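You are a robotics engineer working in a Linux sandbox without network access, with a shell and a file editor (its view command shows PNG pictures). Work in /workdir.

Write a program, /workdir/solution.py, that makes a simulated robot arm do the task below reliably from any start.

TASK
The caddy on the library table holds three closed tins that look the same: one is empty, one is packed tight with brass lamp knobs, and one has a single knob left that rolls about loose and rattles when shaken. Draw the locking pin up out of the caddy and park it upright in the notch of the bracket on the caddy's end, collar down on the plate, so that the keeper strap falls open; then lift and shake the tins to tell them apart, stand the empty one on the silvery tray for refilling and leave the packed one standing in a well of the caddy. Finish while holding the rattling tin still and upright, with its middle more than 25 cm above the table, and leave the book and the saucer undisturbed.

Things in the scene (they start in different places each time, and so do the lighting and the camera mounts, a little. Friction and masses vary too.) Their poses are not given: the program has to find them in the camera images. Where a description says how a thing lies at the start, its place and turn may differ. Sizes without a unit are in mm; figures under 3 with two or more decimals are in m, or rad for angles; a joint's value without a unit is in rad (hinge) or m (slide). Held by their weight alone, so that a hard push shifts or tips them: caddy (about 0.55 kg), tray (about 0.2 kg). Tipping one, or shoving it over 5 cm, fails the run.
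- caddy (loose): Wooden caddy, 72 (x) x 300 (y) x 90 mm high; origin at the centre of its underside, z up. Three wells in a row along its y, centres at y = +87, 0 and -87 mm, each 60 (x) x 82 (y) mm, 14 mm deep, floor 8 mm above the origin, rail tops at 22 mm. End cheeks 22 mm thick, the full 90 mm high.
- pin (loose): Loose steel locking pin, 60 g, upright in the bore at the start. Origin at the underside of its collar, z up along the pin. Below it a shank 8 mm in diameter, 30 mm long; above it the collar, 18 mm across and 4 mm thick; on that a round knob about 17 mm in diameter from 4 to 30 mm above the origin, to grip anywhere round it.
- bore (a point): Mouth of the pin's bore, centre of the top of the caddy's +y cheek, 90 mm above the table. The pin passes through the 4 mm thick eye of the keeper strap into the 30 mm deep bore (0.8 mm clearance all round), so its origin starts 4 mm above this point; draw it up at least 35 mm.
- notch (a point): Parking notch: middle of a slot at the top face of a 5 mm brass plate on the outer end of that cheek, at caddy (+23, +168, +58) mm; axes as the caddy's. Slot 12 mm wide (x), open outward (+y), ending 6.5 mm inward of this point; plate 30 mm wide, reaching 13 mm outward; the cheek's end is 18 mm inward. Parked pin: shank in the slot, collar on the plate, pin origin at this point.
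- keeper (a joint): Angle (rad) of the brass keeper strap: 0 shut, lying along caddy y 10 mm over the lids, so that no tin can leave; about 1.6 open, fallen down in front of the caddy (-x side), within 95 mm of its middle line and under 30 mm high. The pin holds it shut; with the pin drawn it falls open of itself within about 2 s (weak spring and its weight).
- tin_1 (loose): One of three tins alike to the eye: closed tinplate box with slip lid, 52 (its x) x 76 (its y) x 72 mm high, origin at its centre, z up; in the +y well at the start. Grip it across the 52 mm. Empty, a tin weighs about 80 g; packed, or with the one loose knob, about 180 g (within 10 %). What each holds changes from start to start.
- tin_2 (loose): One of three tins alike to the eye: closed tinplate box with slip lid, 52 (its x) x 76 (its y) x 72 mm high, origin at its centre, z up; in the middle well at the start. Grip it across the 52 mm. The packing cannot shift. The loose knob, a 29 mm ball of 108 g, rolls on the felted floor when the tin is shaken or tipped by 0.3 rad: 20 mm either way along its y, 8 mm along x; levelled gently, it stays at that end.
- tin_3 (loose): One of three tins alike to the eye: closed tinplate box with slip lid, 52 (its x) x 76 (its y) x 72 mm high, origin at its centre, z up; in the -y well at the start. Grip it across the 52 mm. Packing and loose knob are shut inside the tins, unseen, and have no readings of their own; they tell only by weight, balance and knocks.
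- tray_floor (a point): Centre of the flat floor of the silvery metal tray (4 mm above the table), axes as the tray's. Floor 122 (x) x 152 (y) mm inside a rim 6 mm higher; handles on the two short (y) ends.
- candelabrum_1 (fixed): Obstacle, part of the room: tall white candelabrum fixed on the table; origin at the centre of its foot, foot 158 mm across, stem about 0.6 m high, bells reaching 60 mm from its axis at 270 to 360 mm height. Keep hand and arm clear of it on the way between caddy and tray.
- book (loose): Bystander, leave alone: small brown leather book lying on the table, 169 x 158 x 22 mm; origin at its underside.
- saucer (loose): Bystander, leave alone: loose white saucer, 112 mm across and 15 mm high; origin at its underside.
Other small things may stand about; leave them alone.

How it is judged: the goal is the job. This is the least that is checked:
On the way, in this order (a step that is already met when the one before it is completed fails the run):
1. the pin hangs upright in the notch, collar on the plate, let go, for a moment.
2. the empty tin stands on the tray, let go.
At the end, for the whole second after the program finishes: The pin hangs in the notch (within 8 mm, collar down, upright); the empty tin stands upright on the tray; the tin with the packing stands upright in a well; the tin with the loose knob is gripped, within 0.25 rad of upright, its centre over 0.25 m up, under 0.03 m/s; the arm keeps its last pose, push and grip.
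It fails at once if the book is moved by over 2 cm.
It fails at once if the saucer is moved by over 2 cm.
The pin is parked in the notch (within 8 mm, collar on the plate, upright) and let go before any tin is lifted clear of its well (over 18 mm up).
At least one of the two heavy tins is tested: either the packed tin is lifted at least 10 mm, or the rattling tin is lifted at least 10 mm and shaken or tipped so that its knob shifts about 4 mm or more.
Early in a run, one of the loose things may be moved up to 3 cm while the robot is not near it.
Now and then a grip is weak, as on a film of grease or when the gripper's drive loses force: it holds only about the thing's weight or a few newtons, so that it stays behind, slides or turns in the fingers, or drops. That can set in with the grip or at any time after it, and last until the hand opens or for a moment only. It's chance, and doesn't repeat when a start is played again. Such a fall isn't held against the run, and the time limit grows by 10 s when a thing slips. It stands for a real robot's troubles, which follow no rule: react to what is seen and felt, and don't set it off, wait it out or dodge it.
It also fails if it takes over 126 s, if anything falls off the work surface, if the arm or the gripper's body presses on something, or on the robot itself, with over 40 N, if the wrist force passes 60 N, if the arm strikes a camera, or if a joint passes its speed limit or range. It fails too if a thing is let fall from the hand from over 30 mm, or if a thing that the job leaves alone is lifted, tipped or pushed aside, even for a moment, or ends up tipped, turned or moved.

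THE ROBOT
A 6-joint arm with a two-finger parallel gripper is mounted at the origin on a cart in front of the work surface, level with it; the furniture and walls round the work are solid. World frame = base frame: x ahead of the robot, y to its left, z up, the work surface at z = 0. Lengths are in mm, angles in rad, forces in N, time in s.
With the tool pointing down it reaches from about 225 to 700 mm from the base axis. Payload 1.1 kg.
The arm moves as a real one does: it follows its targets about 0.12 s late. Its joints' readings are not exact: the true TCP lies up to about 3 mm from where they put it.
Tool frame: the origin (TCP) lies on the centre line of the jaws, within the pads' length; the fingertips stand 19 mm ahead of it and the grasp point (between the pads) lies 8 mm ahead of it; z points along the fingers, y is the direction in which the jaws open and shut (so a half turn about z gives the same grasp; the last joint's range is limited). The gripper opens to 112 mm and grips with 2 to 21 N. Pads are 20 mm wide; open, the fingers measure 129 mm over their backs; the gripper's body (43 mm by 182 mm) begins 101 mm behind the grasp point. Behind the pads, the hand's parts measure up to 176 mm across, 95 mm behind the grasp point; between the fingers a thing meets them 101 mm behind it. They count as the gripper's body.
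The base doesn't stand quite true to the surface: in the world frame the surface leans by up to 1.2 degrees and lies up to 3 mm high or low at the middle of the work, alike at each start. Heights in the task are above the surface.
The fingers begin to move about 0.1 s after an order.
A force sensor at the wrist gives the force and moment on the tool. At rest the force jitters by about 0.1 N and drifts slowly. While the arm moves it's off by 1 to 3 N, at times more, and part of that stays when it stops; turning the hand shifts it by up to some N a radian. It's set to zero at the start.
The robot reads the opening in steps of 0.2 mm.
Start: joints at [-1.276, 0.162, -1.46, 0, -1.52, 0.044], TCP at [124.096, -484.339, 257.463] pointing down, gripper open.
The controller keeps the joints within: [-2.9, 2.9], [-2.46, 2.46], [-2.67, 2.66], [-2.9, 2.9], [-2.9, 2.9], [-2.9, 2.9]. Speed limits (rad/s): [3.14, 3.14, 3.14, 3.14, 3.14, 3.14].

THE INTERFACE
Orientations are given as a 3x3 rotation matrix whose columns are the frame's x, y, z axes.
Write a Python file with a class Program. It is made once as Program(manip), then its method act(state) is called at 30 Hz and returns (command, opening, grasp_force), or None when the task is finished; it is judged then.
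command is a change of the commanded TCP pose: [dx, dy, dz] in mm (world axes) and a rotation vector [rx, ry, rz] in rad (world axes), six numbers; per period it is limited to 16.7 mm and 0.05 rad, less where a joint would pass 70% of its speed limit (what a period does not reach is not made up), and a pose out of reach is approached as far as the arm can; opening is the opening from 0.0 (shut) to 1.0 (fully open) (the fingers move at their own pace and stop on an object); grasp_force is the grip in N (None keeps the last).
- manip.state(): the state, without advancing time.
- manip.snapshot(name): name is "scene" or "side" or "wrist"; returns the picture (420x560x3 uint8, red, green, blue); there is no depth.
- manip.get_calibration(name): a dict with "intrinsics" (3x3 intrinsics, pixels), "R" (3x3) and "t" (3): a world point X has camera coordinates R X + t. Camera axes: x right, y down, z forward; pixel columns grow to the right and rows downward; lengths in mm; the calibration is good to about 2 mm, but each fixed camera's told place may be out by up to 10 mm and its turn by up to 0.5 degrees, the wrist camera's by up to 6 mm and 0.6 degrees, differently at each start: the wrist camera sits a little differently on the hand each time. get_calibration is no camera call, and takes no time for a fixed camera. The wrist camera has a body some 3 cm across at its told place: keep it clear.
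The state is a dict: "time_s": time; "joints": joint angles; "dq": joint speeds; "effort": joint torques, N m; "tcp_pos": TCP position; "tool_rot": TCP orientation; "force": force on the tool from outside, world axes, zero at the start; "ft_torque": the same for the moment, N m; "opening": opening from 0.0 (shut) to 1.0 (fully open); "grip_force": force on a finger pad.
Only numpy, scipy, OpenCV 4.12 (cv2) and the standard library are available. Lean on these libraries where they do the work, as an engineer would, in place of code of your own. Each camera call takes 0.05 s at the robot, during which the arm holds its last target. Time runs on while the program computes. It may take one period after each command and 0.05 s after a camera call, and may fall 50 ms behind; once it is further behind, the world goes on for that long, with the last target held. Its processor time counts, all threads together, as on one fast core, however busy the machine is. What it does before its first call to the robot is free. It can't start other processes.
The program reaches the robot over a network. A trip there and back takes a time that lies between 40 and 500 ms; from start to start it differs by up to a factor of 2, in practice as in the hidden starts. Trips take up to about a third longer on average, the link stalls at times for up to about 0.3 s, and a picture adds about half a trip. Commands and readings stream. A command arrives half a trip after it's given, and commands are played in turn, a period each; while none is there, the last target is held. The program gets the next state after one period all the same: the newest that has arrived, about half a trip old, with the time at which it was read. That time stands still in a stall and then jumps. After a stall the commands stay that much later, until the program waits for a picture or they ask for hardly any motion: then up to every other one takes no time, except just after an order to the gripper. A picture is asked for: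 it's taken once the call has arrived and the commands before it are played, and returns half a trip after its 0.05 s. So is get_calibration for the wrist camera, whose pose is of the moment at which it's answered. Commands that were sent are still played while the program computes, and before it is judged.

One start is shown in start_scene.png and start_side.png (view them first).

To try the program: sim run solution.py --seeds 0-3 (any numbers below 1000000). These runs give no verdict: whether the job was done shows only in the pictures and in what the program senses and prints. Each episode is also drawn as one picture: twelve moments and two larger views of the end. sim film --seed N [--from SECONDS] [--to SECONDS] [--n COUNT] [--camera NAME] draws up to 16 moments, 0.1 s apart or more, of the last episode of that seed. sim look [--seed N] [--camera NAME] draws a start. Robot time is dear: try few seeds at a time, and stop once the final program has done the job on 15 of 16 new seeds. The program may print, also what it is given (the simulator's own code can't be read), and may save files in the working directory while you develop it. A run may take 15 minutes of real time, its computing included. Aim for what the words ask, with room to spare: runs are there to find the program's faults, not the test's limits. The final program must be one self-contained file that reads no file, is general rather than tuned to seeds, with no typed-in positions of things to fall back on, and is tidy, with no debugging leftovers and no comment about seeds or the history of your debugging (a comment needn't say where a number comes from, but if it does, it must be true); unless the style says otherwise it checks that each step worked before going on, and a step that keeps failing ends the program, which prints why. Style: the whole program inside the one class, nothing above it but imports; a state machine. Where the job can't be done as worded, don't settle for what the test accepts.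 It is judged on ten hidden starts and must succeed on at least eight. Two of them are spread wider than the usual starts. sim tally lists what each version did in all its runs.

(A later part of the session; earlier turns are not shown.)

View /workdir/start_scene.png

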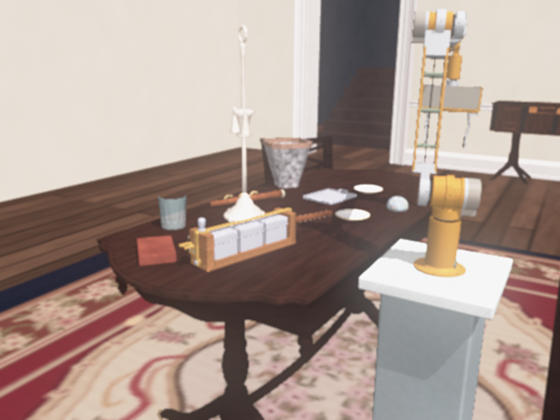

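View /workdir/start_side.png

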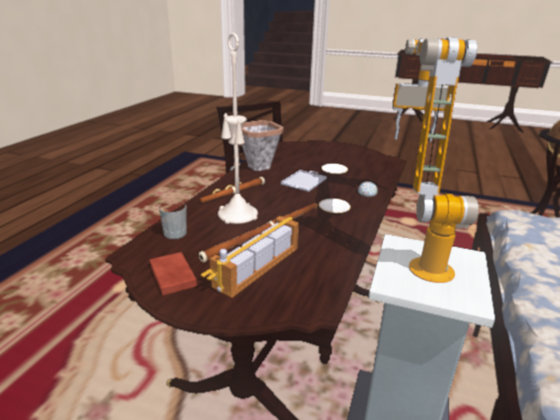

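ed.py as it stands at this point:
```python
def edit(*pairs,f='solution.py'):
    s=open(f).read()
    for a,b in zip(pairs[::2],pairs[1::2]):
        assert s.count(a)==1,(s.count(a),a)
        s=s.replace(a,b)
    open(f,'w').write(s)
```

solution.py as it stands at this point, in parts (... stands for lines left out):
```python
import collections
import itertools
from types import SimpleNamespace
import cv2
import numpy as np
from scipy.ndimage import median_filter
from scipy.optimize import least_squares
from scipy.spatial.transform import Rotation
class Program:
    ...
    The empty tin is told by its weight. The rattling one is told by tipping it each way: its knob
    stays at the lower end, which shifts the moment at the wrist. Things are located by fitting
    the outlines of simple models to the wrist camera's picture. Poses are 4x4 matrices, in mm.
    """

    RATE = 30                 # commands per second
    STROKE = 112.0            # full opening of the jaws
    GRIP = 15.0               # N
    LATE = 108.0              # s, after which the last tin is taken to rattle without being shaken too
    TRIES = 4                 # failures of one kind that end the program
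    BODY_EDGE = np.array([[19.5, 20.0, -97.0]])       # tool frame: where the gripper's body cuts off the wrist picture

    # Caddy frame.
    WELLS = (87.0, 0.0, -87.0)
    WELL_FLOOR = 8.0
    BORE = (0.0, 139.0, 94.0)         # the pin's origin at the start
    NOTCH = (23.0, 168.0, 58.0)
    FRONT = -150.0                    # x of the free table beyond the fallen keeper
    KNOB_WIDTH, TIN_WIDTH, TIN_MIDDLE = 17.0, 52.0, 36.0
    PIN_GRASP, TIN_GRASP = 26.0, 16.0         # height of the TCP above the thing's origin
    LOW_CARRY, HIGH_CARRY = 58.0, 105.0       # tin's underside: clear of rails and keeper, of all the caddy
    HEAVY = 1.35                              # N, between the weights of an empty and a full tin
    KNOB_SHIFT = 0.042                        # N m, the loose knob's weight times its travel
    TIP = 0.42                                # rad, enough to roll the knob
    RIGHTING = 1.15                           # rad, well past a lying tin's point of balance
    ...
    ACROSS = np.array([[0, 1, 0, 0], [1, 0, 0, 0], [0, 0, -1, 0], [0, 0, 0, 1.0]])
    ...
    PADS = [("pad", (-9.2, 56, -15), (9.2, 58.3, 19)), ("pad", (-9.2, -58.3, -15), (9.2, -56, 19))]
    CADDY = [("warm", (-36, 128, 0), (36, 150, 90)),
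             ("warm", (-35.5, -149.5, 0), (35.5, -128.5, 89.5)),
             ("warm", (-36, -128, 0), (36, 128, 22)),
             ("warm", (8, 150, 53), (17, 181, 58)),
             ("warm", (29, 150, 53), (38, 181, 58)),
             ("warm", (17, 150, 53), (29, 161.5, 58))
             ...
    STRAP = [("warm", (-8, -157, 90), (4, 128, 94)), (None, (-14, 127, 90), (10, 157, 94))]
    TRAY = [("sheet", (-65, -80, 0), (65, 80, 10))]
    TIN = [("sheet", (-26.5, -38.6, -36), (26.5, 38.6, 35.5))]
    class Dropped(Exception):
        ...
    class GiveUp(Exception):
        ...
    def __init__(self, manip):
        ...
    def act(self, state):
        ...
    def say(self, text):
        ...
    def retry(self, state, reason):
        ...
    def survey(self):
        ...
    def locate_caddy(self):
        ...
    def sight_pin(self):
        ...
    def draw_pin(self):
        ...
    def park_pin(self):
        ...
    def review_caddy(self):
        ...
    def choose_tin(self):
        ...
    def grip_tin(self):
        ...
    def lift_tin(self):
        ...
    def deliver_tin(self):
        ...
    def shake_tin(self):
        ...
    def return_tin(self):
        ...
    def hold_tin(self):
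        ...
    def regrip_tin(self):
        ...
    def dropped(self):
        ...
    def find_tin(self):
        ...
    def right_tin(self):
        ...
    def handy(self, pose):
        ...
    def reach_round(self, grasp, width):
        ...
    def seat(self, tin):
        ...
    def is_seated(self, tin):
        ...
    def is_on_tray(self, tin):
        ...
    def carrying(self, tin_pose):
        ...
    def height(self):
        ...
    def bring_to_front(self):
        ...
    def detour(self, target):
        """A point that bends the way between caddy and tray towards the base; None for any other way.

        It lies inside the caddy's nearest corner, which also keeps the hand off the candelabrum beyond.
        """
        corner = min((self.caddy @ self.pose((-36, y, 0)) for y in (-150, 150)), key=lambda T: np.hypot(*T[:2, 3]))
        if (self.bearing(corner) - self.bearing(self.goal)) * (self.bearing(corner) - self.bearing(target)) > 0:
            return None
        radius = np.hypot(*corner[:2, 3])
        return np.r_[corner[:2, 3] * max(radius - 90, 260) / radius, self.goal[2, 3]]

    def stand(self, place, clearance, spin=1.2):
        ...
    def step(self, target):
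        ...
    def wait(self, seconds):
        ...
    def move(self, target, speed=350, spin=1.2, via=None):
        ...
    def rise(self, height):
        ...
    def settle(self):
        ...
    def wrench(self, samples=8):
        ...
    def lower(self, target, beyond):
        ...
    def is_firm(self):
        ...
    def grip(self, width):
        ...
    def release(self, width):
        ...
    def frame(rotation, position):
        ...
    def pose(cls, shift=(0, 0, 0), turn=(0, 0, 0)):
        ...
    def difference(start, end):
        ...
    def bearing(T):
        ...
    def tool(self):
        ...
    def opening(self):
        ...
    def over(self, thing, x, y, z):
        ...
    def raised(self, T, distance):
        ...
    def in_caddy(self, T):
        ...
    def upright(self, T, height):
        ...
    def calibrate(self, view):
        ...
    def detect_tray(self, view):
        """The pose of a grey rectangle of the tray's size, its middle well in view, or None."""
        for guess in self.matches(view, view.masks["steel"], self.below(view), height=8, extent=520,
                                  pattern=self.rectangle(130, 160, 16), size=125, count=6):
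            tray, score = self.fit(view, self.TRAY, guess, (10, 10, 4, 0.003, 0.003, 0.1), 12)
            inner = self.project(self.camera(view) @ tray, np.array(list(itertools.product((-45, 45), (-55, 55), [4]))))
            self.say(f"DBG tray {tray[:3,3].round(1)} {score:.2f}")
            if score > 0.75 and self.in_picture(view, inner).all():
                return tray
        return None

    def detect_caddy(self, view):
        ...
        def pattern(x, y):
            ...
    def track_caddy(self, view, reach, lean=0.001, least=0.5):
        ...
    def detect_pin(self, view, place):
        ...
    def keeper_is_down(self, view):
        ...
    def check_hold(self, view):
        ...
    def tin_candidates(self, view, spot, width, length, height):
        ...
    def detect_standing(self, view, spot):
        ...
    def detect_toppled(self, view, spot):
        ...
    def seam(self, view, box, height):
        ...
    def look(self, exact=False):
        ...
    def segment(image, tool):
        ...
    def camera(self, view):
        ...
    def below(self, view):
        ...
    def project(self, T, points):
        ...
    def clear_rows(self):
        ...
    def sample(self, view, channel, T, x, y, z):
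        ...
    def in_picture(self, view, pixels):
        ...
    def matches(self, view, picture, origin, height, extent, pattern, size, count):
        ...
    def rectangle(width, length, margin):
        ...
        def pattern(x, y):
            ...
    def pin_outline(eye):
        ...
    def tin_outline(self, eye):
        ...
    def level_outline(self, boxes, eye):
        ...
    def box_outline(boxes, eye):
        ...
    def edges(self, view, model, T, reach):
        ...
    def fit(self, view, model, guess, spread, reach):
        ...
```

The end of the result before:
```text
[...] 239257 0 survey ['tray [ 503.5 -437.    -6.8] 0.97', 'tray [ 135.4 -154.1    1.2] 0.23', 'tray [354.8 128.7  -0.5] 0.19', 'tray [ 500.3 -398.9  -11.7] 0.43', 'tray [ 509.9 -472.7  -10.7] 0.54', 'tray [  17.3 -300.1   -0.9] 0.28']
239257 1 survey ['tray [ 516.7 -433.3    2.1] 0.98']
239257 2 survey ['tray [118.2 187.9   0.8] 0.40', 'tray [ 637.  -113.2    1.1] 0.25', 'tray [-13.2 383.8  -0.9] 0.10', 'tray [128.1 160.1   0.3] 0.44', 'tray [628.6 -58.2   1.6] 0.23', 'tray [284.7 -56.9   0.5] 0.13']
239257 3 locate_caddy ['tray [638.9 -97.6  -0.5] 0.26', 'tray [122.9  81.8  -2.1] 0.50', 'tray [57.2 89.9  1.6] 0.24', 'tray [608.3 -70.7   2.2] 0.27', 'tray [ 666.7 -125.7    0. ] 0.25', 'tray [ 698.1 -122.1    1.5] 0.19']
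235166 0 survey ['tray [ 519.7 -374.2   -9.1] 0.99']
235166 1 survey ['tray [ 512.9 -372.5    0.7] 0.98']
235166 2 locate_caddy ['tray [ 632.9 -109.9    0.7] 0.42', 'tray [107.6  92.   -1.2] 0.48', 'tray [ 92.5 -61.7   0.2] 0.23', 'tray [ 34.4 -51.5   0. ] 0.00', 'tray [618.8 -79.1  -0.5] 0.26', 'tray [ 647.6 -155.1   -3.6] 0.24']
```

```bash
cd /workdir; python3 - <<'E'
from ed import edit
edit('if score > 0.75 and self.in_picture(view, inner).all():','if score > 0.82 and self.in_picture(view, inner).all() and np.hypot(*tray[:2, 3]) > self.NEAREST:',
'''"""The pose of a grey rectangle of the tray's size, its middle well in view, or None."""''','''"""The pose of a grey rectangle of the tray's size, well in view and not on the robot's cart, or None."""''',
'max(radius - 90, 260)','max(radius - 90, self.NEAREST)',
'''    GRIP = 15.0 ''','''    NEAREST = 260.0           # the hand keeps so far from the base's axis
    GRIP = 15.0 ''',
'''        if (self.bearing(corner) - self.bearing(self.goal)) * (self.bearing(corner) - self.bearing(target)) > 0:
            return None
''','''        low, high = sorted((self.bearing(self.goal), self.bearing(target)))
        if high - low < 0.4 or not low < self.bearing(corner) < high:
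            return None
''')
E
cp solution.py master.py; cat > build.sh <<'E'
grep -v 'DBG' master.py > solution.py; cat master.py wrap.py > dev.py
E
sed -i "s/f='solution.py'/f='master.py'/" ed.py; sh build.sh; awk 'length>120{print FILENAME": "FNR": "length}' solution.py; cat solution.py
```

```text
solution.py: 811: 123
import collections
import itertools
from types import SimpleNamespace

import cv2
import numpy as np
from scipy.ndimage import median_filter
from scipy.optimize import least_squares
from scipy.spatial.transform import Rotation


class Program:
    """Parks the caddy's pin, sorts its three tins and ends holding the one that rattles.

    A state machine: each state is a generator that yields arm commands and returns the next state.

        survey -> locate_caddy -> sight_pin <-> (draw_pin -> park_pin)
        sight_pin -> review_caddy -> choose_tin -> grip_tin -> lift_tin -> deliver_tin | return_tin | shake_tin
        shake_tin -> return_tin | hold_tin
        deliver_tin, return_tin -> find_tin -> review_caddy
        a tin that slips -> regrip_tin -> find_tin;  a tin that drops -> find_tin (-> right_tin)

    The empty tin is told by its weight. The rattling one is told by tipping it each way: its knob
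    stays at the lower end, which shifts the moment at the wrist. Things are located by fitting
    the outlines of simple models to the wrist camera's picture. Poses are 4x4 matrices, in mm.
    """

    RATE = 30                 # commands per second
    STROKE = 112.0            # full opening of the jaws
    NEAREST = 260.0           # the hand keeps so far from the base's axis
    GRIP = 15.0               # N
    LATE = 108.0              # s, after which the last tin is taken to rattle without being shaken too
    TRIES = 4                 # failures of one kind that end the program
    BODY_EDGE = np.array([[19.5, 20.0, -97.0]])       # tool frame: where the gripper's body cuts off the wrist picture

    # Caddy frame.
    WELLS = (87.0, 0.0, -87.0)
    WELL_FLOOR = 8.0
    BORE = (0.0, 139.0, 94.0)         # the pin's origin at the start
    NOTCH = (23.0, 168.0, 58.0)
    FRONT = -150.0                    # x of the free table beyond the fallen keeper

    KNOB_WIDTH, TIN_WIDTH, TIN_MIDDLE = 17.0, 52.0, 36.0
    PIN_GRASP, TIN_GRASP = 26.0, 16.0         # height of the TCP above the thing's origin
    LOW_CARRY, HIGH_CARRY = 58.0, 105.0       # tin's underside: clear of rails and keeper, of all the caddy
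    HEAVY = 1.35                              # N, between the weights of an empty and a full tin
    KNOB_SHIFT = 0.042                        # N m, the loose knob's weight times its travel
    TIP = 0.42                                # rad, enough to roll the knob
    RIGHTING = 1.15                           # rad, well past a lying tin's point of balance

    # Tool frame in a thing's frame: pointing down, jaws along the thing's x.
    ACROSS = np.array([[0, 1, 0, 0], [1, 0, 0, 0], [0, 0, -1, 0], [0, 0, 0, 1.0]])

    # Models: boxes as (colour, low corner, high corner). A box without colour only hides others.
    PADS = [("pad", (-9.2, 56, -15), (9.2, 58.3, 19)), ("pad", (-9.2, -58.3, -15), (9.2, -56, 19))]
    CADDY = [("warm", (-36, 128, 0), (36, 150, 90)),
             ("warm", (-35.5, -149.5, 0), (35.5, -128.5, 89.5)),
             ("warm", (-36, -128, 0), (36, 128, 22)),
             ("warm", (8, 150, 53), (17, 181, 58)),
             ("warm", (29, 150, 53), (38, 181, 58)),
             ("warm", (17, 150, 53), (29, 161.5, 58))
             ] + [(None, (-27, y - 39, 8), (27, y + 39, 80)) for y in WELLS]
    STRAP = [("warm", (-8, -157, 90), (4, 128, 94)), (None, (-14, 127, 90), (10, 157, 94))]
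    TRAY = [("sheet", (-65, -80, 0), (65, 80, 10))]
    TIN = [("sheet", (-26.5, -38.6, -36), (26.5, 38.6, 35.5))]

    class Dropped(Exception):
        """The jaws have shut on nothing."""

    class GiveUp(Exception):
        """A step keeps failing."""

    def __init__(self, manip):
        self.manip = manip
        self.now = manip.state()
        self.goal = self.tool()                   # the pose last commanded
        self.jaws = self.STROKE                   # the opening last commanded
        self.holding = None                       # width of the thing in the jaws
        lens = manip.get_calibration("wrist")
        self.intrinsics = np.array(lens["intrinsics"])
        self.mount = self.frame(lens["R"], lens["t"]) @ self.tool()       # tool to camera
        self.calibrated = False
        self.caddy = self.tray = None             # poses in the world
        self.pin = None                           # position in the caddy's frame
        self.tins = [SimpleNamespace(well=y, kind=None, pose=None, shifts=[]) for y in self.WELLS]
        self.tin = None                           # the one being handled
        self.held = None                          # its pose in the tool frame
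        self.toppled = None                       # its pose, width and height if it lies on a side
        self.tare = None                          # the wrist's reading before it was gripped
        self.delivered = False                    # whether the empty tin is on the tray
        self.failures = collections.Counter()
        self.steps = self.survey()

    def act(self, state):
        self.now = state
        while True:
            try:
                return next(self.steps), self.jaws / self.STROKE, self.GRIP
            except StopIteration as end:
                if end.value is None:
                    return None
                self.steps = end.value()
            except self.Dropped:
                self.steps = self.dropped()
            except self.GiveUp as reason:
                self.say(f"giving up: {reason}")
                return None

    def say(self, text):
        print(f"{self.now['time_s']:5.1f} s: {text}")

    def retry(self, state, reason):
        """Counts a failure and returns the state to go on with."""
        self.failures[reason] += 1
        if self.failures[reason] >= self.TRIES:
            raise self.GiveUp(reason)
        self.say(f"{reason}; trying again")
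        return state

    # ---- States: finding things and parking the pin

    def survey(self):
        """Swings the hand round the base, looking outward, until the tray and the caddy are seen."""
        self.caddy = self.tray = None
        side = np.sign(self.bearing(self.goal))
        for bearing in side * np.array((0.7, -0.2, -0.9, 0.25)):
            yield from self.move(self.pose(turn=(0, 0, bearing)) @ self.pose((320, 0, 320), (np.pi, 0, 0))
                                 @ self.pose(turn=(0, 0.42, 0)), speed=450)
            view = yield from self.look()
            self.calibrate(view)
            if self.tray is None:
                self.tray = self.detect_tray(view)
            if self.caddy is None:
                self.caddy = self.detect_caddy(view)
            if self.tray is not None and self.caddy is not None:
                return self.locate_caddy
        return self.retry(self.survey, "the caddy or the tray is not in sight")

    def locate_caddy(self):
        """Measures the whole caddy, and with it the table's lean, from straight above."""
        yield from self.move(self.over(self.caddy, -20, -15, 290))
        view = yield from self.look()
        self.calibrate(view)
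        if not self.calibrated:
            return self.retry(self.survey, "the finger pads cannot be made out")
        detected = self.detect_caddy(view)
        if detected is not None:
            self.caddy = detected
        if not self.track_caddy(view, reach=8, lean=0.012):
            return self.retry(self.survey, "the caddy's outline does not fit")
        return self.sight_pin

    def sight_pin(self):
        """Looks closely at the caddy's end to see where the pin is and whether the keeper is down."""
        self.jaws = self.STROKE
        yield from self.move(self.over(self.caddy, 0, 100, 160))
        view = yield from self.look(exact=True)
        if not self.track_caddy(view, reach=8):
            return self.retry(self.locate_caddy, "the caddy has shifted")
        offset = self.detect_pin(view, self.NOTCH)
        if offset is not None:
            if np.linalg.norm(offset) > 6:
                self.pin = self.NOTCH + offset
                return self.retry(self.draw_pin, "the pin hangs askew in the notch")
            if not self.keeper_is_down(view):
                yield from self.wait(1.0)
                return self.retry(self.sight_pin, "the keeper has not fallen open")
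            self.say("pin parked, keeper open")
            return self.review_caddy
        offset = self.detect_pin(view, self.BORE)
        if offset is None or np.linalg.norm(offset) > 4:
            return self.retry(self.locate_caddy, "the pin is neither in its bore nor in the notch")
        self.pin = self.BORE
        return self.draw_pin

    def draw_pin(self):
        """Tries the grip, then lifts so far that the shank is out even if the knob slides to the fingertips."""
        grasp = self.over(self.caddy, *self.pin[:2], self.pin[2] + self.PIN_GRASP)
        clear = self.over(self.caddy, *self.pin[:2], self.BORE[2] + self.PIN_GRASP + 58)
        self.jaws = 40
        yield from self.move(self.over(self.caddy, *self.pin[:2], 152))
        yield from self.move(grasp, speed=100)
        yield from self.settle()
        gripped = yield from self.grip(self.KNOB_WIDTH)
        if gripped:
            yield from self.move(self.raised(grasp, 8), speed=50)
            yield from self.settle()
        if not (gripped and self.is_firm()):
            yield from self.move(grasp, speed=50)
            yield from self.release(40)
            yield from self.move(clear)
            return self.retry(self.sight_pin, "no firm grip on the pin")
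        yield from self.move(clear, speed=75)
        return self.park_pin

    def park_pin(self):
        """Lowers the shank through the slot by feel, until the collar lands on the plate."""
        blocked = "the pin's shank missed the slot"
        x, y, z = np.add(self.NOTCH, (0, 1.5 + 2 * self.failures[blocked], self.PIN_GRASP))
        yield from self.move(self.over(self.caddy, x, y, self.BORE[2] + self.PIN_GRASP + 58))
        yield from self.move(self.over(self.caddy, x, y, z + 36), speed=150)
        self.track_caddy((yield from self.look(exact=True)), reach=4, least=0.2)
        yield from self.move(self.over(self.caddy, x, y, z + 36))
        gap = yield from self.lower(self.over(self.caddy, x, y, z), beyond=5)
        if gap > 24:
            return self.retry(self.park_pin, blocked)
        yield from self.release(36)
        yield from self.move(self.over(self.caddy, x, y, 150), speed=200)
        return self.sight_pin

    # ---- States: sorting the tins

    def review_caddy(self):
        """Measures the caddy afresh from above the tins."""
        target = self.over(self.caddy, -20, 10, 200)
        yield from self.move(target, speed=500, via=self.detour(target))
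        if not self.track_caddy((yield from self.look()), reach=12):
            return self.retry(self.locate_caddy, "the caddy has shifted")
        return self.choose_tin

    def choose_tin(self):
        """Goes for the empty tin first, and once that is on the tray for the rattling one."""
        wanted = "heavy" if self.delivered else "empty"
        left = [tin for tin in self.tins if tin.kind in (None, wanted)]
        if not left:
            for tin in self.tins:
                if tin.kind != "empty":
                    tin.kind, tin.shifts = None, []
            return self.retry(self.choose_tin, "no tin rattles" if self.delivered else "no tin is light")
        self.tin = left[0]
        self.tin.pose = self.seat(self.tin)
        yield from self.rise(122)
        return self.grip_tin

    def grip_tin(self):
        """Grips the tin and weighs it just off its floor. A full one waits until the empty one is away."""
        tin = self.tin
        grasp = self.over(tin.pose, 0, 0, self.TIN_GRASP)
        self.held = np.linalg.inv(grasp) @ tin.pose
        if self.is_seated(tin):
            self.jaws = 78
            yield from self.move(self.raised(grasp, 62))
            yield from self.move(grasp, speed=150)
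        elif not (yield from self.reach_round(grasp, self.TIN_WIDTH)):
            return self.retry(self.find_tin, "the fingers cannot get round the tin")
        yield from self.settle()
        self.tare = yield from self.wrench()
        if not (yield from self.grip(self.TIN_WIDTH)):
            yield from self.release(78)
            return self.retry(self.find_tin, "no firm grip on the tin")
        yield from self.move(self.raised(grasp, 12), speed=50)
        yield from self.settle()
        weight = (self.tare - (yield from self.wrench()))[2]
        self.say(f"the tin from the well at {tin.well:+.0f} mm pulls {weight:.2f} N")
        if tin.kind is None and weight > self.HEAVY:
            tin.kind = "heavy"
        waits = tin.kind == "heavy" and not self.delivered and self.is_seated(tin)
        least = self.HEAVY / 3 if tin.kind in (None, "empty") else self.HEAVY
        if not waits and weight > least and self.is_firm():
            return self.lift_tin
        yield from self.move(grasp, speed=50)
        yield from self.release(78)
        return self.choose_tin if waits else self.retry(self.find_tin, "no firm grip on the tin")

    def lift_tin(self):
        """Lifts the tin clear and makes sure that it came along; only then is a light one called empty."""
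        tin = self.tin
        yield from self.move(self.raised(self.goal, self.LOW_CARRY - self.height()), speed=120)
        if not self.check_hold((yield from self.look())):
            return self.retry(self.regrip_tin, "the tin slid in the fingers")
        if tin.kind is None:
            yield from self.settle()
            light = (self.tare - (yield from self.wrench()))[2] < self.HEAVY
            if light and self.delivered:
                return self.retry(self.regrip_tin, "a second tin seems empty")
            tin.kind = "empty" if light else "heavy"
        if tin.kind == "empty":
            return self.deliver_tin
        yield from self.bring_to_front()
        if tin.kind == "packed" or not self.delivered:
            return self.return_tin
        if self.now["time_s"] > self.LATE and any(other.kind == "packed" for other in self.tins):
            tin.kind = "rattling"
        return self.hold_tin if tin.kind == "rattling" else self.shake_tin

    def deliver_tin(self):
        """Carries the empty tin round the caddy's end, on the base's side, and stands it on the tray."""
        if np.linalg.norm(self.in_caddy(self.goal)[:2]) < 220:
            yield from self.bring_to_front()
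            if not self.is_firm():
                return self.retry(self.regrip_tin, "the grip has weakened")
        yield from self.move(self.raised(self.goal, self.HIGH_CARRY - self.height()))
        heading = self.bearing(self.tray) - 0.8
        quarter = max((self.pose(turn=(0, 0, k * np.pi / 2)) for k in range(4)),
                      key=lambda turn: (self.tray @ turn)[:2, 0] @ (np.cos(heading), np.sin(heading)))
        short = self.tray @ quarter @ self.pose((0, -90, self.TIN_MIDDLE + self.HIGH_CARRY))
< truncated lines 298-657 >
...nt=480,
                                  pattern=pattern, size=160, count=3):
            if guess[:2, 0] @ guess[:2, 3] < 0:
                guess = guess @ self.pose(turn=(0, 0, np.pi))
            caddy, score = self.fit(view, self.CADDY + self.STRAP, guess, (12, 12, 4, 0.005, 0.005, 0.1), 14)
            ends = self.project(self.camera(view) @ caddy, np.array([[0, -150, 90], [0, 150, 90]]))
            if score > 0.6 and self.in_picture(view, ends).all():
                return caddy
        return None

    def track_caddy(self, view, reach, lean=0.001, least=0.5):
        """Refines the caddy's pose; false if too little of its outline is where it should be."""
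        spread = (reach, reach, reach / 4, lean, lean, reach / 200)
        caddy, score = self.fit(view, self.CADDY, self.caddy, spread, reach)
        if score > least:
            self.caddy = caddy
        return score > least

    def detect_pin(self, view, place):
        """How far the upright pin is from a place on the caddy, or None if it is not there."""
        guess = self.caddy @ self.pose(place)
        knob, score = self.fit(view, self.pin_outline, guess, (5, 5, 1, 1e-4, 1e-4, 1e-4), 12)
        return (np.linalg.inv(guess) @ knob)[:3, 3] * (1, 1, 0) if score > 0.5 else None

    def keeper_is_down(self, view):
        """Whether the brass strap shows along the table in front of the caddy."""
        x, y = np.meshgrid(np.arange(-95, -62, 0.5), np.arange(110, 150, 4))
        return self.sample(view, view.masks["warm"], self.caddy, x, y, 15).any(axis=1).mean() > 0.5

    def check_hold(self, view):
        """Measures how the tin sits in the fingers; true if it has neither slid nor turned and the grip is firm."""
        gripped = np.linalg.inv(self.over(np.eye(4), 0, 0, self.TIN_GRASP))
        best, best_score = None, 0.6
        for slid, turned in itertools.product((0, 14, 28), (0, 0.2, -0.2, 0.4, -0.4)):
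            guess = view.tool @ gripped @ self.pose((0, 0, 8 - slid), (turned, 0, 0)) @ self.pose((0, 0, -8))
            tin, score = self.fit(view, self.tin_outline, guess, (0.5, 6, 6, 0.04, 0.003, 0.003), 14)
            if score > best_score:
                best, best_score = tin, score
            if score > 0.85:
                break
        if best is None:
            return False
        change = np.linalg.inv(view.tool @ gripped) @ best
        square = abs(change[2, 3]) < 8 and abs(change[2, 1]) < 0.1
        foot = change @ (0, 0, -self.TIN_MIDDLE, 1)
        self.held = gripped @ (self.pose((0, foot[1], change[2, 3])) if square else change)
        return square and self.is_firm()

    def tin_candidates(self, view, spot, width, length, height):
        """Yields places on the table round a spot that show a grey top face of this size, the other tins aside."""
        others = [self.seat(tin) for tin in self.tins if tin is not self.tin and tin.kind != "empty"]
        for foot in self.matches(view, view.masks["steel"], spot, height, extent=180,
                                 pattern=self.rectangle(width, length, 8), size=64, count=10):
            if all(np.linalg.norm(foot[:2, 3] - other[:2, 3]) > 40 for other in others):
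                yield foot

    def detect_standing(self, view, spot):
        """The pose of the handled tin if it stands or leans near a spot, or None. The spot itself is favoured."""
        best, best_score = None, 0.6
        for foot in itertools.chain([spot], self.tin_candidates(view, spot, 52, 76, 72)):
            guess = self.raised(foot, self.TIN_MIDDLE + self.WELL_FLOOR * (abs(self.in_caddy(foot)[0]) < 30))
            tin, score = self.fit(view, self.tin_outline, guess, (8, 8, 6, 0.05, 0.05, 0.2), 12)
            score += 0.1 * (foot is spot)
            if score > best_score and self.in_caddy(tin)[2] > self.TIN_MIDDLE - 9:
                best, best_score = tin, score
            if best_score > 0.9:
                break
        return best

    def detect_toppled(self, view, spot):
        """Pose (x across, y to the lid, z up), width and height of the tin if it lies near a spot, or None."""
        best, best_score = None, 0.85
        for width, height, turns in ((52, 76, (0, 2)), (76, 52, (0, 1, 2, 3))):
            corner = np.array((width - 1, 72, height - 1)) / 2
            model = lambda eye: self.level_outline([("sheet", -corner, corner)], eye)
            for foot in self.tin_candidates(view, spot, width, 72, height):
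                box, score = self.fit(view, model, self.raised(foot, height / 2), (8, 8, 3, 0.02, 0.02, 0.2), 12)
                if score > best_score:
                    ways = [box @ self.pose(turn=(0, 0, k * np.pi / 2)) for k in turns]
                    seams = [self.seam(view, way, height) for way in ways]
                    if max(seams) > 16:
                        best, best_score = (ways[np.argmax(seams)], width, height), score
        return best

    def seam(self, view, box, height):
        """Contrast of the thin line that the lid's rim draws across a lying tin, towards its +y end."""
        x, y = np.meshgrid(np.arange(-20, 21, 2), np.arange(4, 28, 0.5))
        face = self.sample(view, view.rgb[..., 1], box, x, y, height / 2)
        lines = np.abs(face - median_filter(face, (15, 1), mode="nearest"))
        return np.median(lines[12:-12].max(axis=0))

    # ---- Vision: pictures and outline fitting

    def look(self, exact=False):
        """Takes a wrist picture. An exact look waits for rest, and also cancels any drift of the goal."""
        if exact:
            yield from self.settle()
        yield from self.wait(0.3)
        image = self.manip.snapshot("wrist")
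        self.now = self.manip.state()
        view = self.segment(image, self.tool())
        if exact:
            self.goal = view.tool
        yield from self.step(self.goal)
        return view

    @staticmethod
    def segment(image, tool):
        """Sorts the pixels by material; "warm" is the caddy's wood and brass, "sheet" the tins and tray."""
        hue, saturation, value = cv2.split(cv2.cvtColor(image, cv2.COLOR_RGB2HSV))
        rgb = image.astype(np.float32)
        steel = (saturation < 48) & (value > 45)
        masks = {"warm": (hue >= 10) & (hue <= 35) & (saturation > 80) & (value > 65),
                 "pad": (value < 58) & (rgb[..., 0] - rgb[..., 2] < 12),
                 "steel": steel,
                 "sheet": steel}
        return SimpleNamespace(rgb=rgb, tool=tool, masks={name: m.astype(np.uint8) for name, m in masks.items()})

    def camera(self, view):
        """World to camera."""
        return self.mount @ np.linalg.inv(view.tool)

    def below(self, view):
        """The world's frame, shifted to under the camera."""
        return self.pose((*np.linalg.inv(self.camera(view))[:2, 3], 0))

    def project(self, T, points):
        pixels = (points @ T[:3, :3].T + T[:3, 3]) @ self.intrinsics.T
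        return pixels[:, :2] / pixels[:, 2:]

    def clear_rows(self):
        """How many rows of the picture lie safely above the gripper's body."""
        return int(self.project(self.mount, self.BODY_EDGE)[0, 1]) - 4

    def sample(self, view, channel, T, x, y, z):
        """A picture's values at a grid of points of a frame."""
        pixels = self.project(self.camera(view) @ T, np.c_[x.ravel(), y.ravel(), np.full(x.size, z)])
        return cv2.remap(channel, pixels.reshape(*x.shape, 2).astype(np.float32), None, cv2.INTER_LINEAR)

    def in_picture(self, view, pixels):
        return np.all((pixels > 2) & (pixels < (view.rgb.shape[1] - 3, self.clear_rows())), axis=1)

    def matches(self, view, picture, origin, height, extent, pattern, size, count):
        """Yields the poses in origin's plane, best first, where a pattern matches the picture seen from above.

        The pattern gives weights for points x, y within size of its middle and is alike after a half
        turn. It is sought at a height above the plane, within extent of the origin.
        """
        cell = extent / 100
        corner = self.camera(view) @ origin @ self.pose((-extent, -extent, height))
        homography = self.intrinsics @ (corner[:3, [0, 1, 3]] * (cell, cell, 1))
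        plan = cv2.warpPerspective(picture[:self.clear_rows()].astype(np.float32), homography, (201, 201),
                                   flags=cv2.WARP_INVERSE_MAP | cv2.INTER_LINEAR)
        x, y = np.meshgrid(*2 * [np.arange(-int(size / cell), int(size / cell) + 1) * cell])
        yaws = np.linspace(-np.pi / 2, np.pi / 2, 30, endpoint=False)
        responses = np.array([cv2.filter2D(plan, -1, pattern(x * c + y * s, y * c - x * s), borderType=cv2.BORDER_CONSTANT)
                              for c, s in zip(np.cos(yaws), np.sin(yaws))])
        best = responses.max(axis=0)
        for _ in range(count):
            _, response, _, (column, row) = cv2.minMaxLoc(best)
            if response < 0.3:
                return
            cv2.circle(best, (column, row), 8, 0, -1)
            yaw = yaws[responses[:, row, column].argmax()]
            yield origin @ self.pose((column * cell - extent, row * cell - extent, 0), (0, 0, yaw))

    @staticmethod
    def rectangle(width, length, margin):
        """The pattern of a filled rectangle with a clear margin round it."""
        def pattern(x, y):
            outside = np.maximum(np.abs(x) - width / 2, np.abs(y) - length / 2)
            face, ring = outside < 0, (outside > 0) & (outside < margin)
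            return face / face.sum() - ring / ring.sum()
        return pattern

    @staticmethod
    def pin_outline(eye):
        """Points, tangents, outward directions and colours round the pin: collar near the eye, knob beyond."""
        angles = np.linspace(0, 2 * np.pi, 36, endpoint=False)
        outward = np.c_[np.cos(angles), np.sin(angles), np.zeros(36)]
        near = (outward @ eye > 14)[:, None]
        points = np.where(near, 9 * outward + (0, 0, 1), 8.3 * outward + (0, 0, 25))
        return points, np.cross((0, 0, 1), outward), outward, np.full(36, "steel")

    def tin_outline(self, eye):
        """The same for a standing tin, whose foot is smaller than its lid."""
        points, *rest = self.level_outline(self.TIN, eye)
        points[points[:, 2] < 0] *= (0.95, 0.955, 1)
        return points, *rest

    def level_outline(self, boxes, eye):
        """The same for rounded boxes, whose upright edges are no use."""
        outline = self.box_outline(boxes, eye)
        return [part[outline[1][:, 2] == 0] for part in outline]

    @staticmethod
    def box_outline(boxes, eye):
        """Points, tangents, outward directions and colours along the boxes' visible silhouettes."""
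        rows = []
        for index, (colour, *corners) in enumerate(boxes):
            corners = np.array(corners, float)
            facing = np.array([eye < corners[0], eye > corners[1]])
            for a, i, j in itertools.product(range(3), (0, 1), (0, 1)):
                b, c = (a + 1) % 3, (a + 2) % 3
                length = corners[1, a] - corners[0, a]
                if colour is None or length < 6 or facing[i, b] == facing[j, c]:
                    continue
                edge = np.zeros((max(2, int(length / 4)), 10))
                edge[:, a] = np.linspace(corners[0, a] + 2, corners[1, a] - 2, len(edge))
                edge[:, [b, c, 3 + a, 9]] = corners[i, b], corners[j, c], 1, index
                edge[:, 6 + (c if facing[i, b] else b)] = 2 * (j if facing[i, b] else i) - 1
                rows.append(edge)
        rows = np.vstack(rows)
        for _, low, high in boxes:
            inner = np.array([np.add(low, 0.2), np.add(high, -0.2)])
            hits = (inner[:, None] - rows[:, :3]) / (eye - rows[:, :3] + 1e-9)
            rows = rows[np.maximum(hits.min(axis=0).max(axis=1), 0) >= hits.max(axis=0).min(axis=1)]
        return rows[:, :3], rows[:, 3:6], rows[:, 6:9], np.array([boxes[int(i)][0] for i in rows[:, 9]])

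    def edges(self, view, model, T, reach):
        """Searches across a model's outline, so many pixels each way, for where its colour ends.

        Returns the outline points that found an edge, their normals and the edges in the picture,
        and how many points lay in the picture at all.
        """
        eye = np.linalg.inv(T)[:3, 3]
        points, along, outward, colours = model(eye) if callable(model) else self.box_outline(model, eye)
        pixels = self.project(T, points)
        normals = (self.project(T, points + along) - pixels)[:, ::-1] * (1, -1)
        normals *= np.sign(np.sum(normals * (self.project(T, points + outward) - pixels), axis=1))[:, None]
        normals /= np.linalg.norm(normals, axis=1)[:, None] + 1e-9
        offsets = np.arange(-reach - 2, reach + 2.1, 0.5)
        rays = (pixels[:, None] + offsets[:, None] * normals[:, None]).astype(np.float32)
        inside = np.zeros(rays.shape[:2], bool)
        for colour in set(colours):
            inside[colours == colour] = cv2.remap(view.masks[colour], rays[colours == colour], None, cv2.INTER_NEAREST)
        profile = cv2.remap(view.rgb, rays, None, cv2.INTER_LINEAR, borderMode=cv2.BORDER_REPLICATE)
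        slope = np.linalg.norm(np.gradient(profile, axis=1), axis=2)
        # Sheet metal is often seen against more of it, so there an edge within grey counts a little.
        within_grey = np.minimum(slope[:, 4:-4], 8) * (colours == "sheet")[:, None]
        merit = inside[:, :-8] * np.where(inside[:, 8:], within_grey, slope[:, 4:-4])
        merit = merit / (1 + (offsets[4:-4] / reach) ** 2)
        around = merit.argmax(axis=1)[:, None] + np.arange(2, 7)
        weights = np.take_along_axis(slope, around, axis=1) ** 2 + 1e-9
        found = pixels + np.average(offsets[around], axis=1, weights=weights)[:, None] * normals
        shown = self.in_picture(view, pixels)
        good = shown & self.in_picture(view, found) & (merit.max(axis=1) > 4)
        return points[good], normals[good], found[good], shown.sum()

    def fit(self, view, model, guess, spread, reach):
        """Fits a model's pose to the picture, searching ever closer to its outline.

        spread is the uncertainty of the guess along and about its own axes. Returns the pose and
        the share of the outline that lies on edges.
        """
        seen = self.camera(view) @ guess
        change = lambda x: self.pose(x[:3] * spread[:3], x[3:] * spread[3:])
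        x = np.zeros(6)
        for radius in np.geomspace(reach, 2, int(2 * np.log2(reach))).round():
            points, normals, found, shown = self.edges(view, model, seen @ change(x), radius)
            if len(points) < 12:
                return guess, 0.0
            miss = lambda x: np.sum((self.project(seen @ change(x), points) - found) * normals, axis=1)
            x = least_squares(lambda x: np.r_[np.arcsinh(4 * miss(x) / radius), 2 * x], x,
                              method="lm", ftol=1e-3, xtol=1e-3).x
        return guess @ change(x), np.sum(np.abs(miss(x)) < 1.5) / shown
```

```bash
cd /workdir; python3 - <<'E'
from ed import edit
edit('''        responses = np.array([cv2.filter2D(plan, -1, pattern(x * c + y * s, y * c - x * s), borderType=cv2.BORDER_CONSTANT)
                              for c, s in zip(np.cos(yaws), np.sin(yaws))])
''','''        kernels = [pattern(x * c + y * s, y * c - x * s) for c, s in zip(np.cos(yaws), np.sin(yaws))]
        responses = np.array([cv2.filter2D(plan, -1, kernel, borderType=cv2.BORDER_CONSTANT) for kernel in kernels])
''','''        knob, score = self.fit(view, self.pin_outline''','''        pin, score = self.fit(view, self.pin_outline''','return (np.linalg.inv(guess) @ knob)','return (np.linalg.inv(guess) @ pin)')
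E
sed -i 's/inv(guess) @ knob/inv(guess) @ pin/' master.py; sh build.sh; cat > ends.py <<'E'
import cv2,glob,sys,os,numpy as np
ims=[]
for s in sys.argv[1:]:
    f=max(glob.glob(f'/workdir/pics/film_*_{s}.png'),key=os.path.getmtime);im=cv2.imread(f)[675:]
    ims.append(cv2.putText(cv2.resize(cv2.convertScaleAbs(im,alpha=1.3),None,fx=.8,fy=.8),s,(10,50),0,1,(0,255,0),2))
ims+=[ims[0]*0]*(len(ims)%2)
cv2.imwrite('/workdir/v.png',np.vstack([np.hstack(ims[k:k+2]) for k in range(0,len(ims),2)]))
E
sim run solution.py --seeds 100-103; python3 ends.py 100 101 102 103
```

View /workdir/v.png

```text
seed 100: ran (106.11 s, 0.54 s of it while the program computed)
  peaks (forces smoothed over 0.04 s; joint_speed as a share of its limit): {'wrist_N': 8.26, 'joint_speed': 0.51}
  printed:
     14.5 s: no firm grip on the pin; trying again
     20.8 s: the pin slipped out of the fingers; trying again
     36.7 s: pin parked, keeper open
     42.6 s: the tin from the well at +87 mm pulls 1.01 N
     57.5 s: the empty tin stands on the tray
     65.5 s: the tin from the well at +0 mm pulls 1.80 N
     76.0 s: its balance shifts by -0.03 of what the loose knob would do
     85.9 s: the packed tin is back in its well
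     91.6 s: the tin from the well at -87 mm pulls 1.76 N
    102.4 s: its balance shifts by 1.08 of what the loose knob would do
    104.4 s: holding the rattling tin: done
seed 101: ran (60.03 s, 0.65 s of it while the program computed)
  peaks (forces smoothed over 0.04 s; joint_speed as a share of its limit): {'wrist_N': 5.11, 'joint_speed': 0.42}
  printed:
     21.4 s: pin parked, keeper open
     26.6 s: the tin from the well at +87 mm pulls 0.90 N
     39.8 s: the empty tin stands on the tray
     46.7 s: the tin from the well at +0 mm pulls 1.81 N
     56.8 s: its balance shifts by 0.90 of what the loose knob would do
     58.5 s: holding the rattling tin: done
seed 102: ran (94.69 s, 0.38 s of it while the program computed)
  peaks (forces smoothed over 0.04 s; joint_speed as a share of its limit): {'wrist_N': 6.35, 'joint_speed': 0.54}
  printed:
     21.7 s: pin parked, keeper open
     26.9 s: the tin from the well at +87 mm pulls 1.73 N
     32.1 s: the tin from the well at +0 mm pulls 1.70 N
     37.2 s: the tin from the well at -87 mm pulls 0.86 N
     50.1 s: the empty tin stands on the tray
     57.1 s: the tin from the well at +87 mm pulls 1.73 N
     67.1 s: its balance shifts by 0.08 of what the loose knob would do
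     76.3 s: the packed tin is back in its well
     81.5 s: the tin from the well at +0 mm pulls 2.07 N
     91.4 s: its balance shifts by 0.91 of what the loose knob would do
     93.2 s: holding the rattling tin: done
seed 103: ran (54.43 s, 1.41 s of it while the program computed)
  peaks (forces smoothed over 0.04 s; joint_speed as a share of its limit): {'wrist_N': 6.59, 'joint_speed': 0.46}
  printed:
      7.1 s: the caddy's outline does not fit; trying again
     14.2 s: the caddy's outline does not fit; trying again
     38.3 s: the caddy has shifted; trying again
     43.2 s: the caddy has shifted; trying again
     48.0 s: the caddy has shifted; trying again
     52.8 s: giving up: the caddy has shifted
seed 100 drawn, picture: /workdir/pics/film_20_100.png
seed 101 drawn, picture: /workdir/pics/film_20_101.png
seed 102 drawn, picture: /workdir/pics/film_20_102.png
seed 103 drawn, picture: /workdir/pics/film_20_103.png
4 run
```

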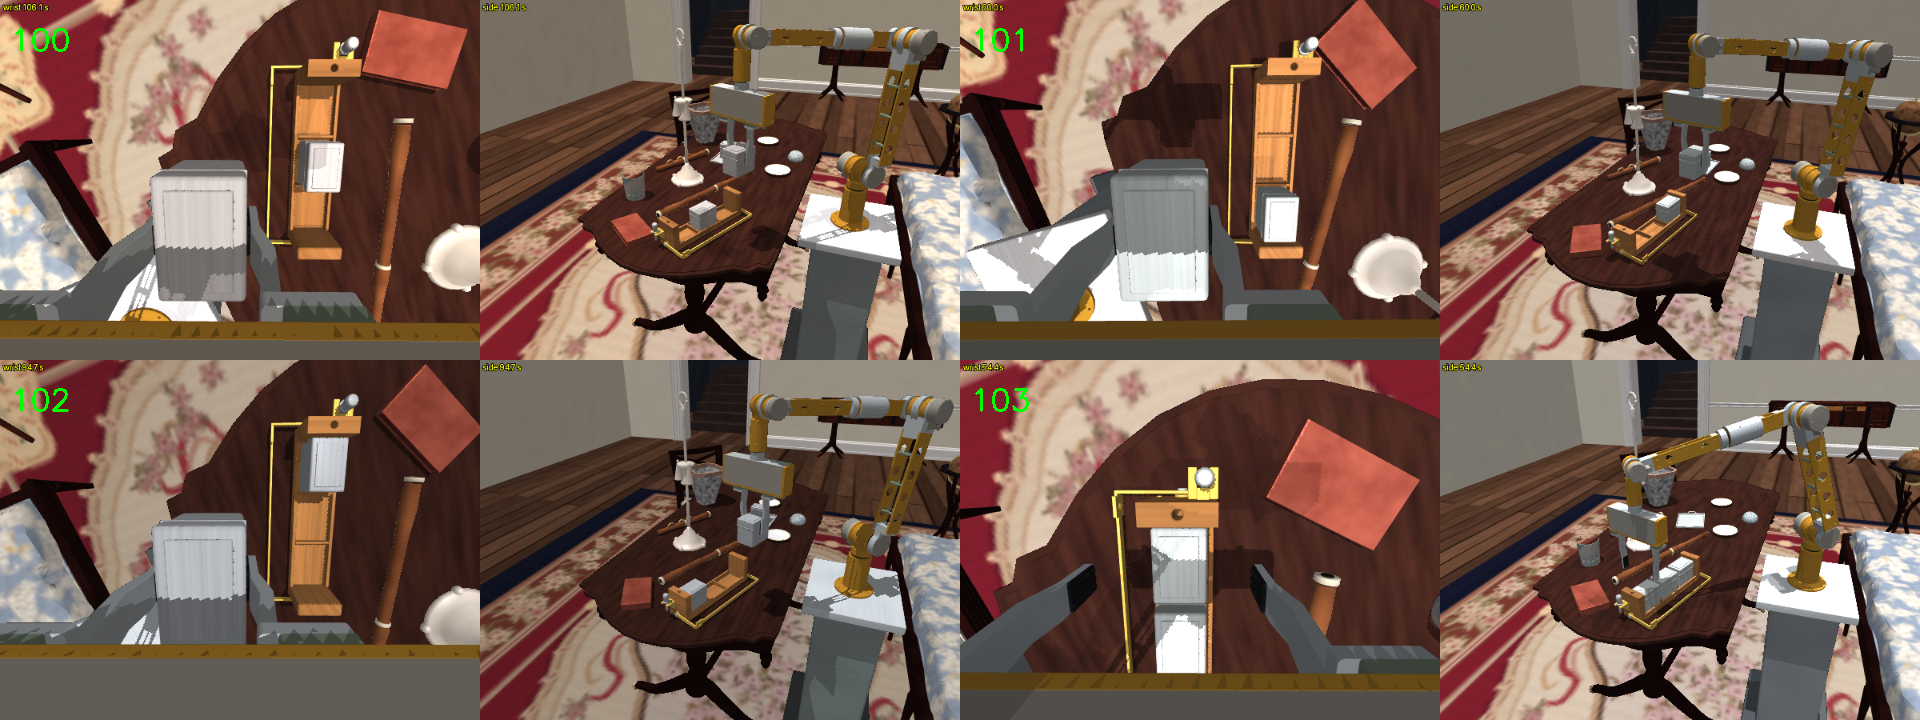

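```bash
cd /workdir; cp dev.py short.py; cat >> short.py <<'E'

    def sight_pin(s):
        yield from s.move(s.over(s.caddy, 0, 100, 160)); v=yield from s.look(); s.track_caddy(v,8); s.detect_pin(v,s.BORE)
        return None
    def retry(s,state,reason):
        s.say(reason); return s.sight_pin if s.caddy is not None else None
E
sim run short.py --seeds 103-112 | grep -v -e 'DBG pads' -e peaks -e printed -e drawn -e 'DBG caddy? .* 0\.[012]' -e 'DBG tray .* 0\.[0-4]'
```

```text
seed 103: ran (10.76 s, 0.41 s of it while the program computed)
      2.4 s: DBG tray [ 540.8 -379.9   -9.9] 1.00
      4.7 s: DBG caddy? [432. 204.] [437. 212.  -9.] 0.75
      7.1 s: DBG caddy? [435. 212.] [433. 209.  -6.] 0.57
      7.1 s: DBG caddy [433.4 208.9  -7.2] [ -0.95   0.03 -19.71] 0.40
      7.1 s: the caddy's outline does not fit
      9.1 s: DBG caddy [436.4 207.8  -8.6] [ -0.52  -0.18 -20.04] 0.44
      9.1 s: DBG knob [-0.6 -3.   0.1] 0.94
    /workdir/d/r245118.pk mount shift [ 1.86 -2.8   1.04]
seed 104: ran (10.7 s, 0.44 s of it while the program computed)
      2.3 s: DBG tray [ 483.3 -392.6   -4.6] 1.00
      4.7 s: DBG caddy? [472. 195.] [478. 199.  -9.] 0.86
      7.1 s: DBG caddy? [476. 200.] [475. 200.  -6.] 0.91
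      7.1 s: DBG caddy [475.2 199.6  -7. ] [ -0.83  -0.11 -12.77] 0.92
      9.1 s: DBG caddy [473.7 198.3  -7.1] [ -0.83  -0.11 -12.86] 0.44
      9.1 s: DBG knob [-2.7 -1.4  0.5] 0.94
    /workdir/d/r245119.pk mount shift [2.31 1.54 2.53]
seed 105: ran (10.64 s, 0.38 s of it while the program computed)
      2.3 s: DBG tray [ 481.1 -398.9   -5.1] 1.00
      4.6 s: DBG caddy? [453. 200.] [459. 205.  -9.] 0.80
      7.1 s: DBG caddy? [455. 207.] [454. 204.  -6.] 0.90
      7.1 s: DBG caddy [454.  203.9  -7. ] [ -0.8    0.26 -12.22] 0.90
      9.0 s: DBG caddy [452.6 200.6  -6.6] [ -0.8    0.27 -12.52] 0.79
      9.0 s: DBG knob [-1.6  0.9  0.1] 1.00
    /workdir/d/r245125.pk mount shift [-1.79 -4.31  2.43]
seed 106: ran (9.84 s, 0.36 s of it while the program computed)
      2.1 s: DBG tray [ 526.1 -390.9    0. ] 0.99
      4.3 s: DBG caddy? [479. 148.] [485. 154.  -8.] 0.85
      6.5 s: DBG caddy? [483. 152.] [481. 152.  -6.] 0.90
      6.5 s: DBG caddy [481.1 151.2  -6.5] [ -0.87   0.46 -18.05] 0.92
      8.3 s: DBG caddy [480.9 149.4  -6.4] [ -0.88   0.47 -18.17] 0.75
      8.3 s: DBG knob [-2.1  0.5  0.5] 0.94
    /workdir/d/r245130.pk mount shift [-1.18 -0.41  3.74]
seed 107: ran (10.77 s, 0.38 s of it while the program computed)
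      2.4 s: DBG tray [ 516.5 -442.6   -4.5] 0.99
      4.7 s: DBG caddy? [449. 201.] [457. 210.  -7.] 0.85
      7.2 s: DBG caddy? [453. 206.] [451. 207.  -7.] 0.88
      7.2 s: DBG caddy [450.9 206.6  -7.3] [ -0.75   0.43 -15.54] 0.88
      9.1 s: DBG caddy [449.5 202.7  -7. ] [ -0.75   0.43 -15.89] 0.78
      9.1 s: DBG knob [-1.8  0.8  0.2] 0.92
    /workdir/d/r245328.pk mount shift [-0.85 -0.66 -0.58]
seed 108: ran (9.58 s, 0.37 s of it while the program computed)
      2.1 s: DBG tray [ 500.5 -436.4   -6.1] 0.99
      4.2 s: DBG caddy? [466. 205.] [475. 215. -10.] 0.80
      6.3 s: DBG caddy? [471. 216.] [470. 214.  -7.] 0.86
      6.3 s: DBG caddy [470.3 213.7  -7.6] [ -0.89   0.07 -19.93] 0.85
      8.1 s: DBG caddy [469.4 209.   -7.4] [ -0.89   0.07 -20.42] 0.65
      8.1 s: DBG knob [-2.3  1.1 -0.1] 0.92
    /workdir/d/r245294.pk mount shift [ 3.24  0.55 -1.86]
seed 109: ran (10.78 s, 0.38 s of it while the program computed)
      2.4 s: DBG tray [ 548.1 -433.9   -6.1] 0.99
      4.7 s: DBG caddy? [428. 177.] [433. 181. -10.] 0.81
      7.2 s: DBG caddy? [428. 183.] [429. 181.  -6.] 0.90
      7.2 s: DBG caddy [428.6 181.2  -6.5] [ -0.91  -0.07 -12.55] 0.91
      9.2 s: DBG caddy [426.9 177.9  -5.9] [ -0.91  -0.07 -12.83] 0.78
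      9.2 s: DBG knob [-1.8  0.6  0.3] 0.94
    /workdir/d/r245342.pk mount shift [-2.23 -5.98  2.08]
seed 110: ran (10.63 s, 0.37 s of it while the program computed)
      2.3 s: DBG tray [ 544.3 -435.4    0.8] 0.99
      4.6 s: DBG caddy? [444. 201.] [449. 208.  -8.] 0.84
      7.1 s: DBG caddy? [445. 208.] [446. 208.  -7.] 0.90
      7.1 s: DBG caddy [445.8 207.3  -7.4] [ -0.72   0.22 -11.98] 0.91
      9.0 s: DBG caddy [443.6 204.4  -6.8] [ -0.73   0.23 -12.25] 0.80
      9.0 s: DBG knob [-2.   0.8 -0. ] 0.92
    /workdir/d/r245340.pk mount shift [2.5  0.22 4.23]
seed 111: ran (9.97 s, 0.35 s of it while the program computed)
      2.1 s: DBG tray [ 552.7 -445.7   -0. ] 0.99
      4.3 s: DBG caddy? [452. 134.] [454. 134.  -6.] 0.84
      6.7 s: DBG caddy? [450. 135.] [450. 134.  -5.] 0.91
      6.7 s: DBG caddy [450.2 134.   -5.7] [ -0.8    0.31 -14.52] 0.92
      8.4 s: DBG caddy [449.5 131.9  -5.6] [ -0.8    0.31 -14.54] 0.44
      8.4 s: DBG knob [-2.2 -1.9  0.5] 0.94
    /workdir/d/r245483.pk mount shift [ 1.15 -0.49  2.09]
seed 112: ran (9.66 s, 0.34 s of it while the program computed)
      2.1 s: DBG tray [ 5.292e+02 -3.323e+02 -5.000e-01] 0.99
      4.2 s: DBG caddy? [425. 241.] [428. 247.  -9.] 0.88
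      6.4 s: DBG caddy? [425. 243.] [427. 244.  -7.] 0.90
      6.4 s: DBG caddy [426.5 243.2  -7. ] [ -0.93   0.17 -18.04] 0.92
      8.1 s: DBG caddy [426.4 241.5  -7. ] [ -0.93   0.17 -18.15] 0.77
      8.1 s: DBG knob [-2.1  0.6  0.3] 0.97
    /workdir/d/r245518.pk mount shift [-1.57 -2.76  2.69]
10 run
```

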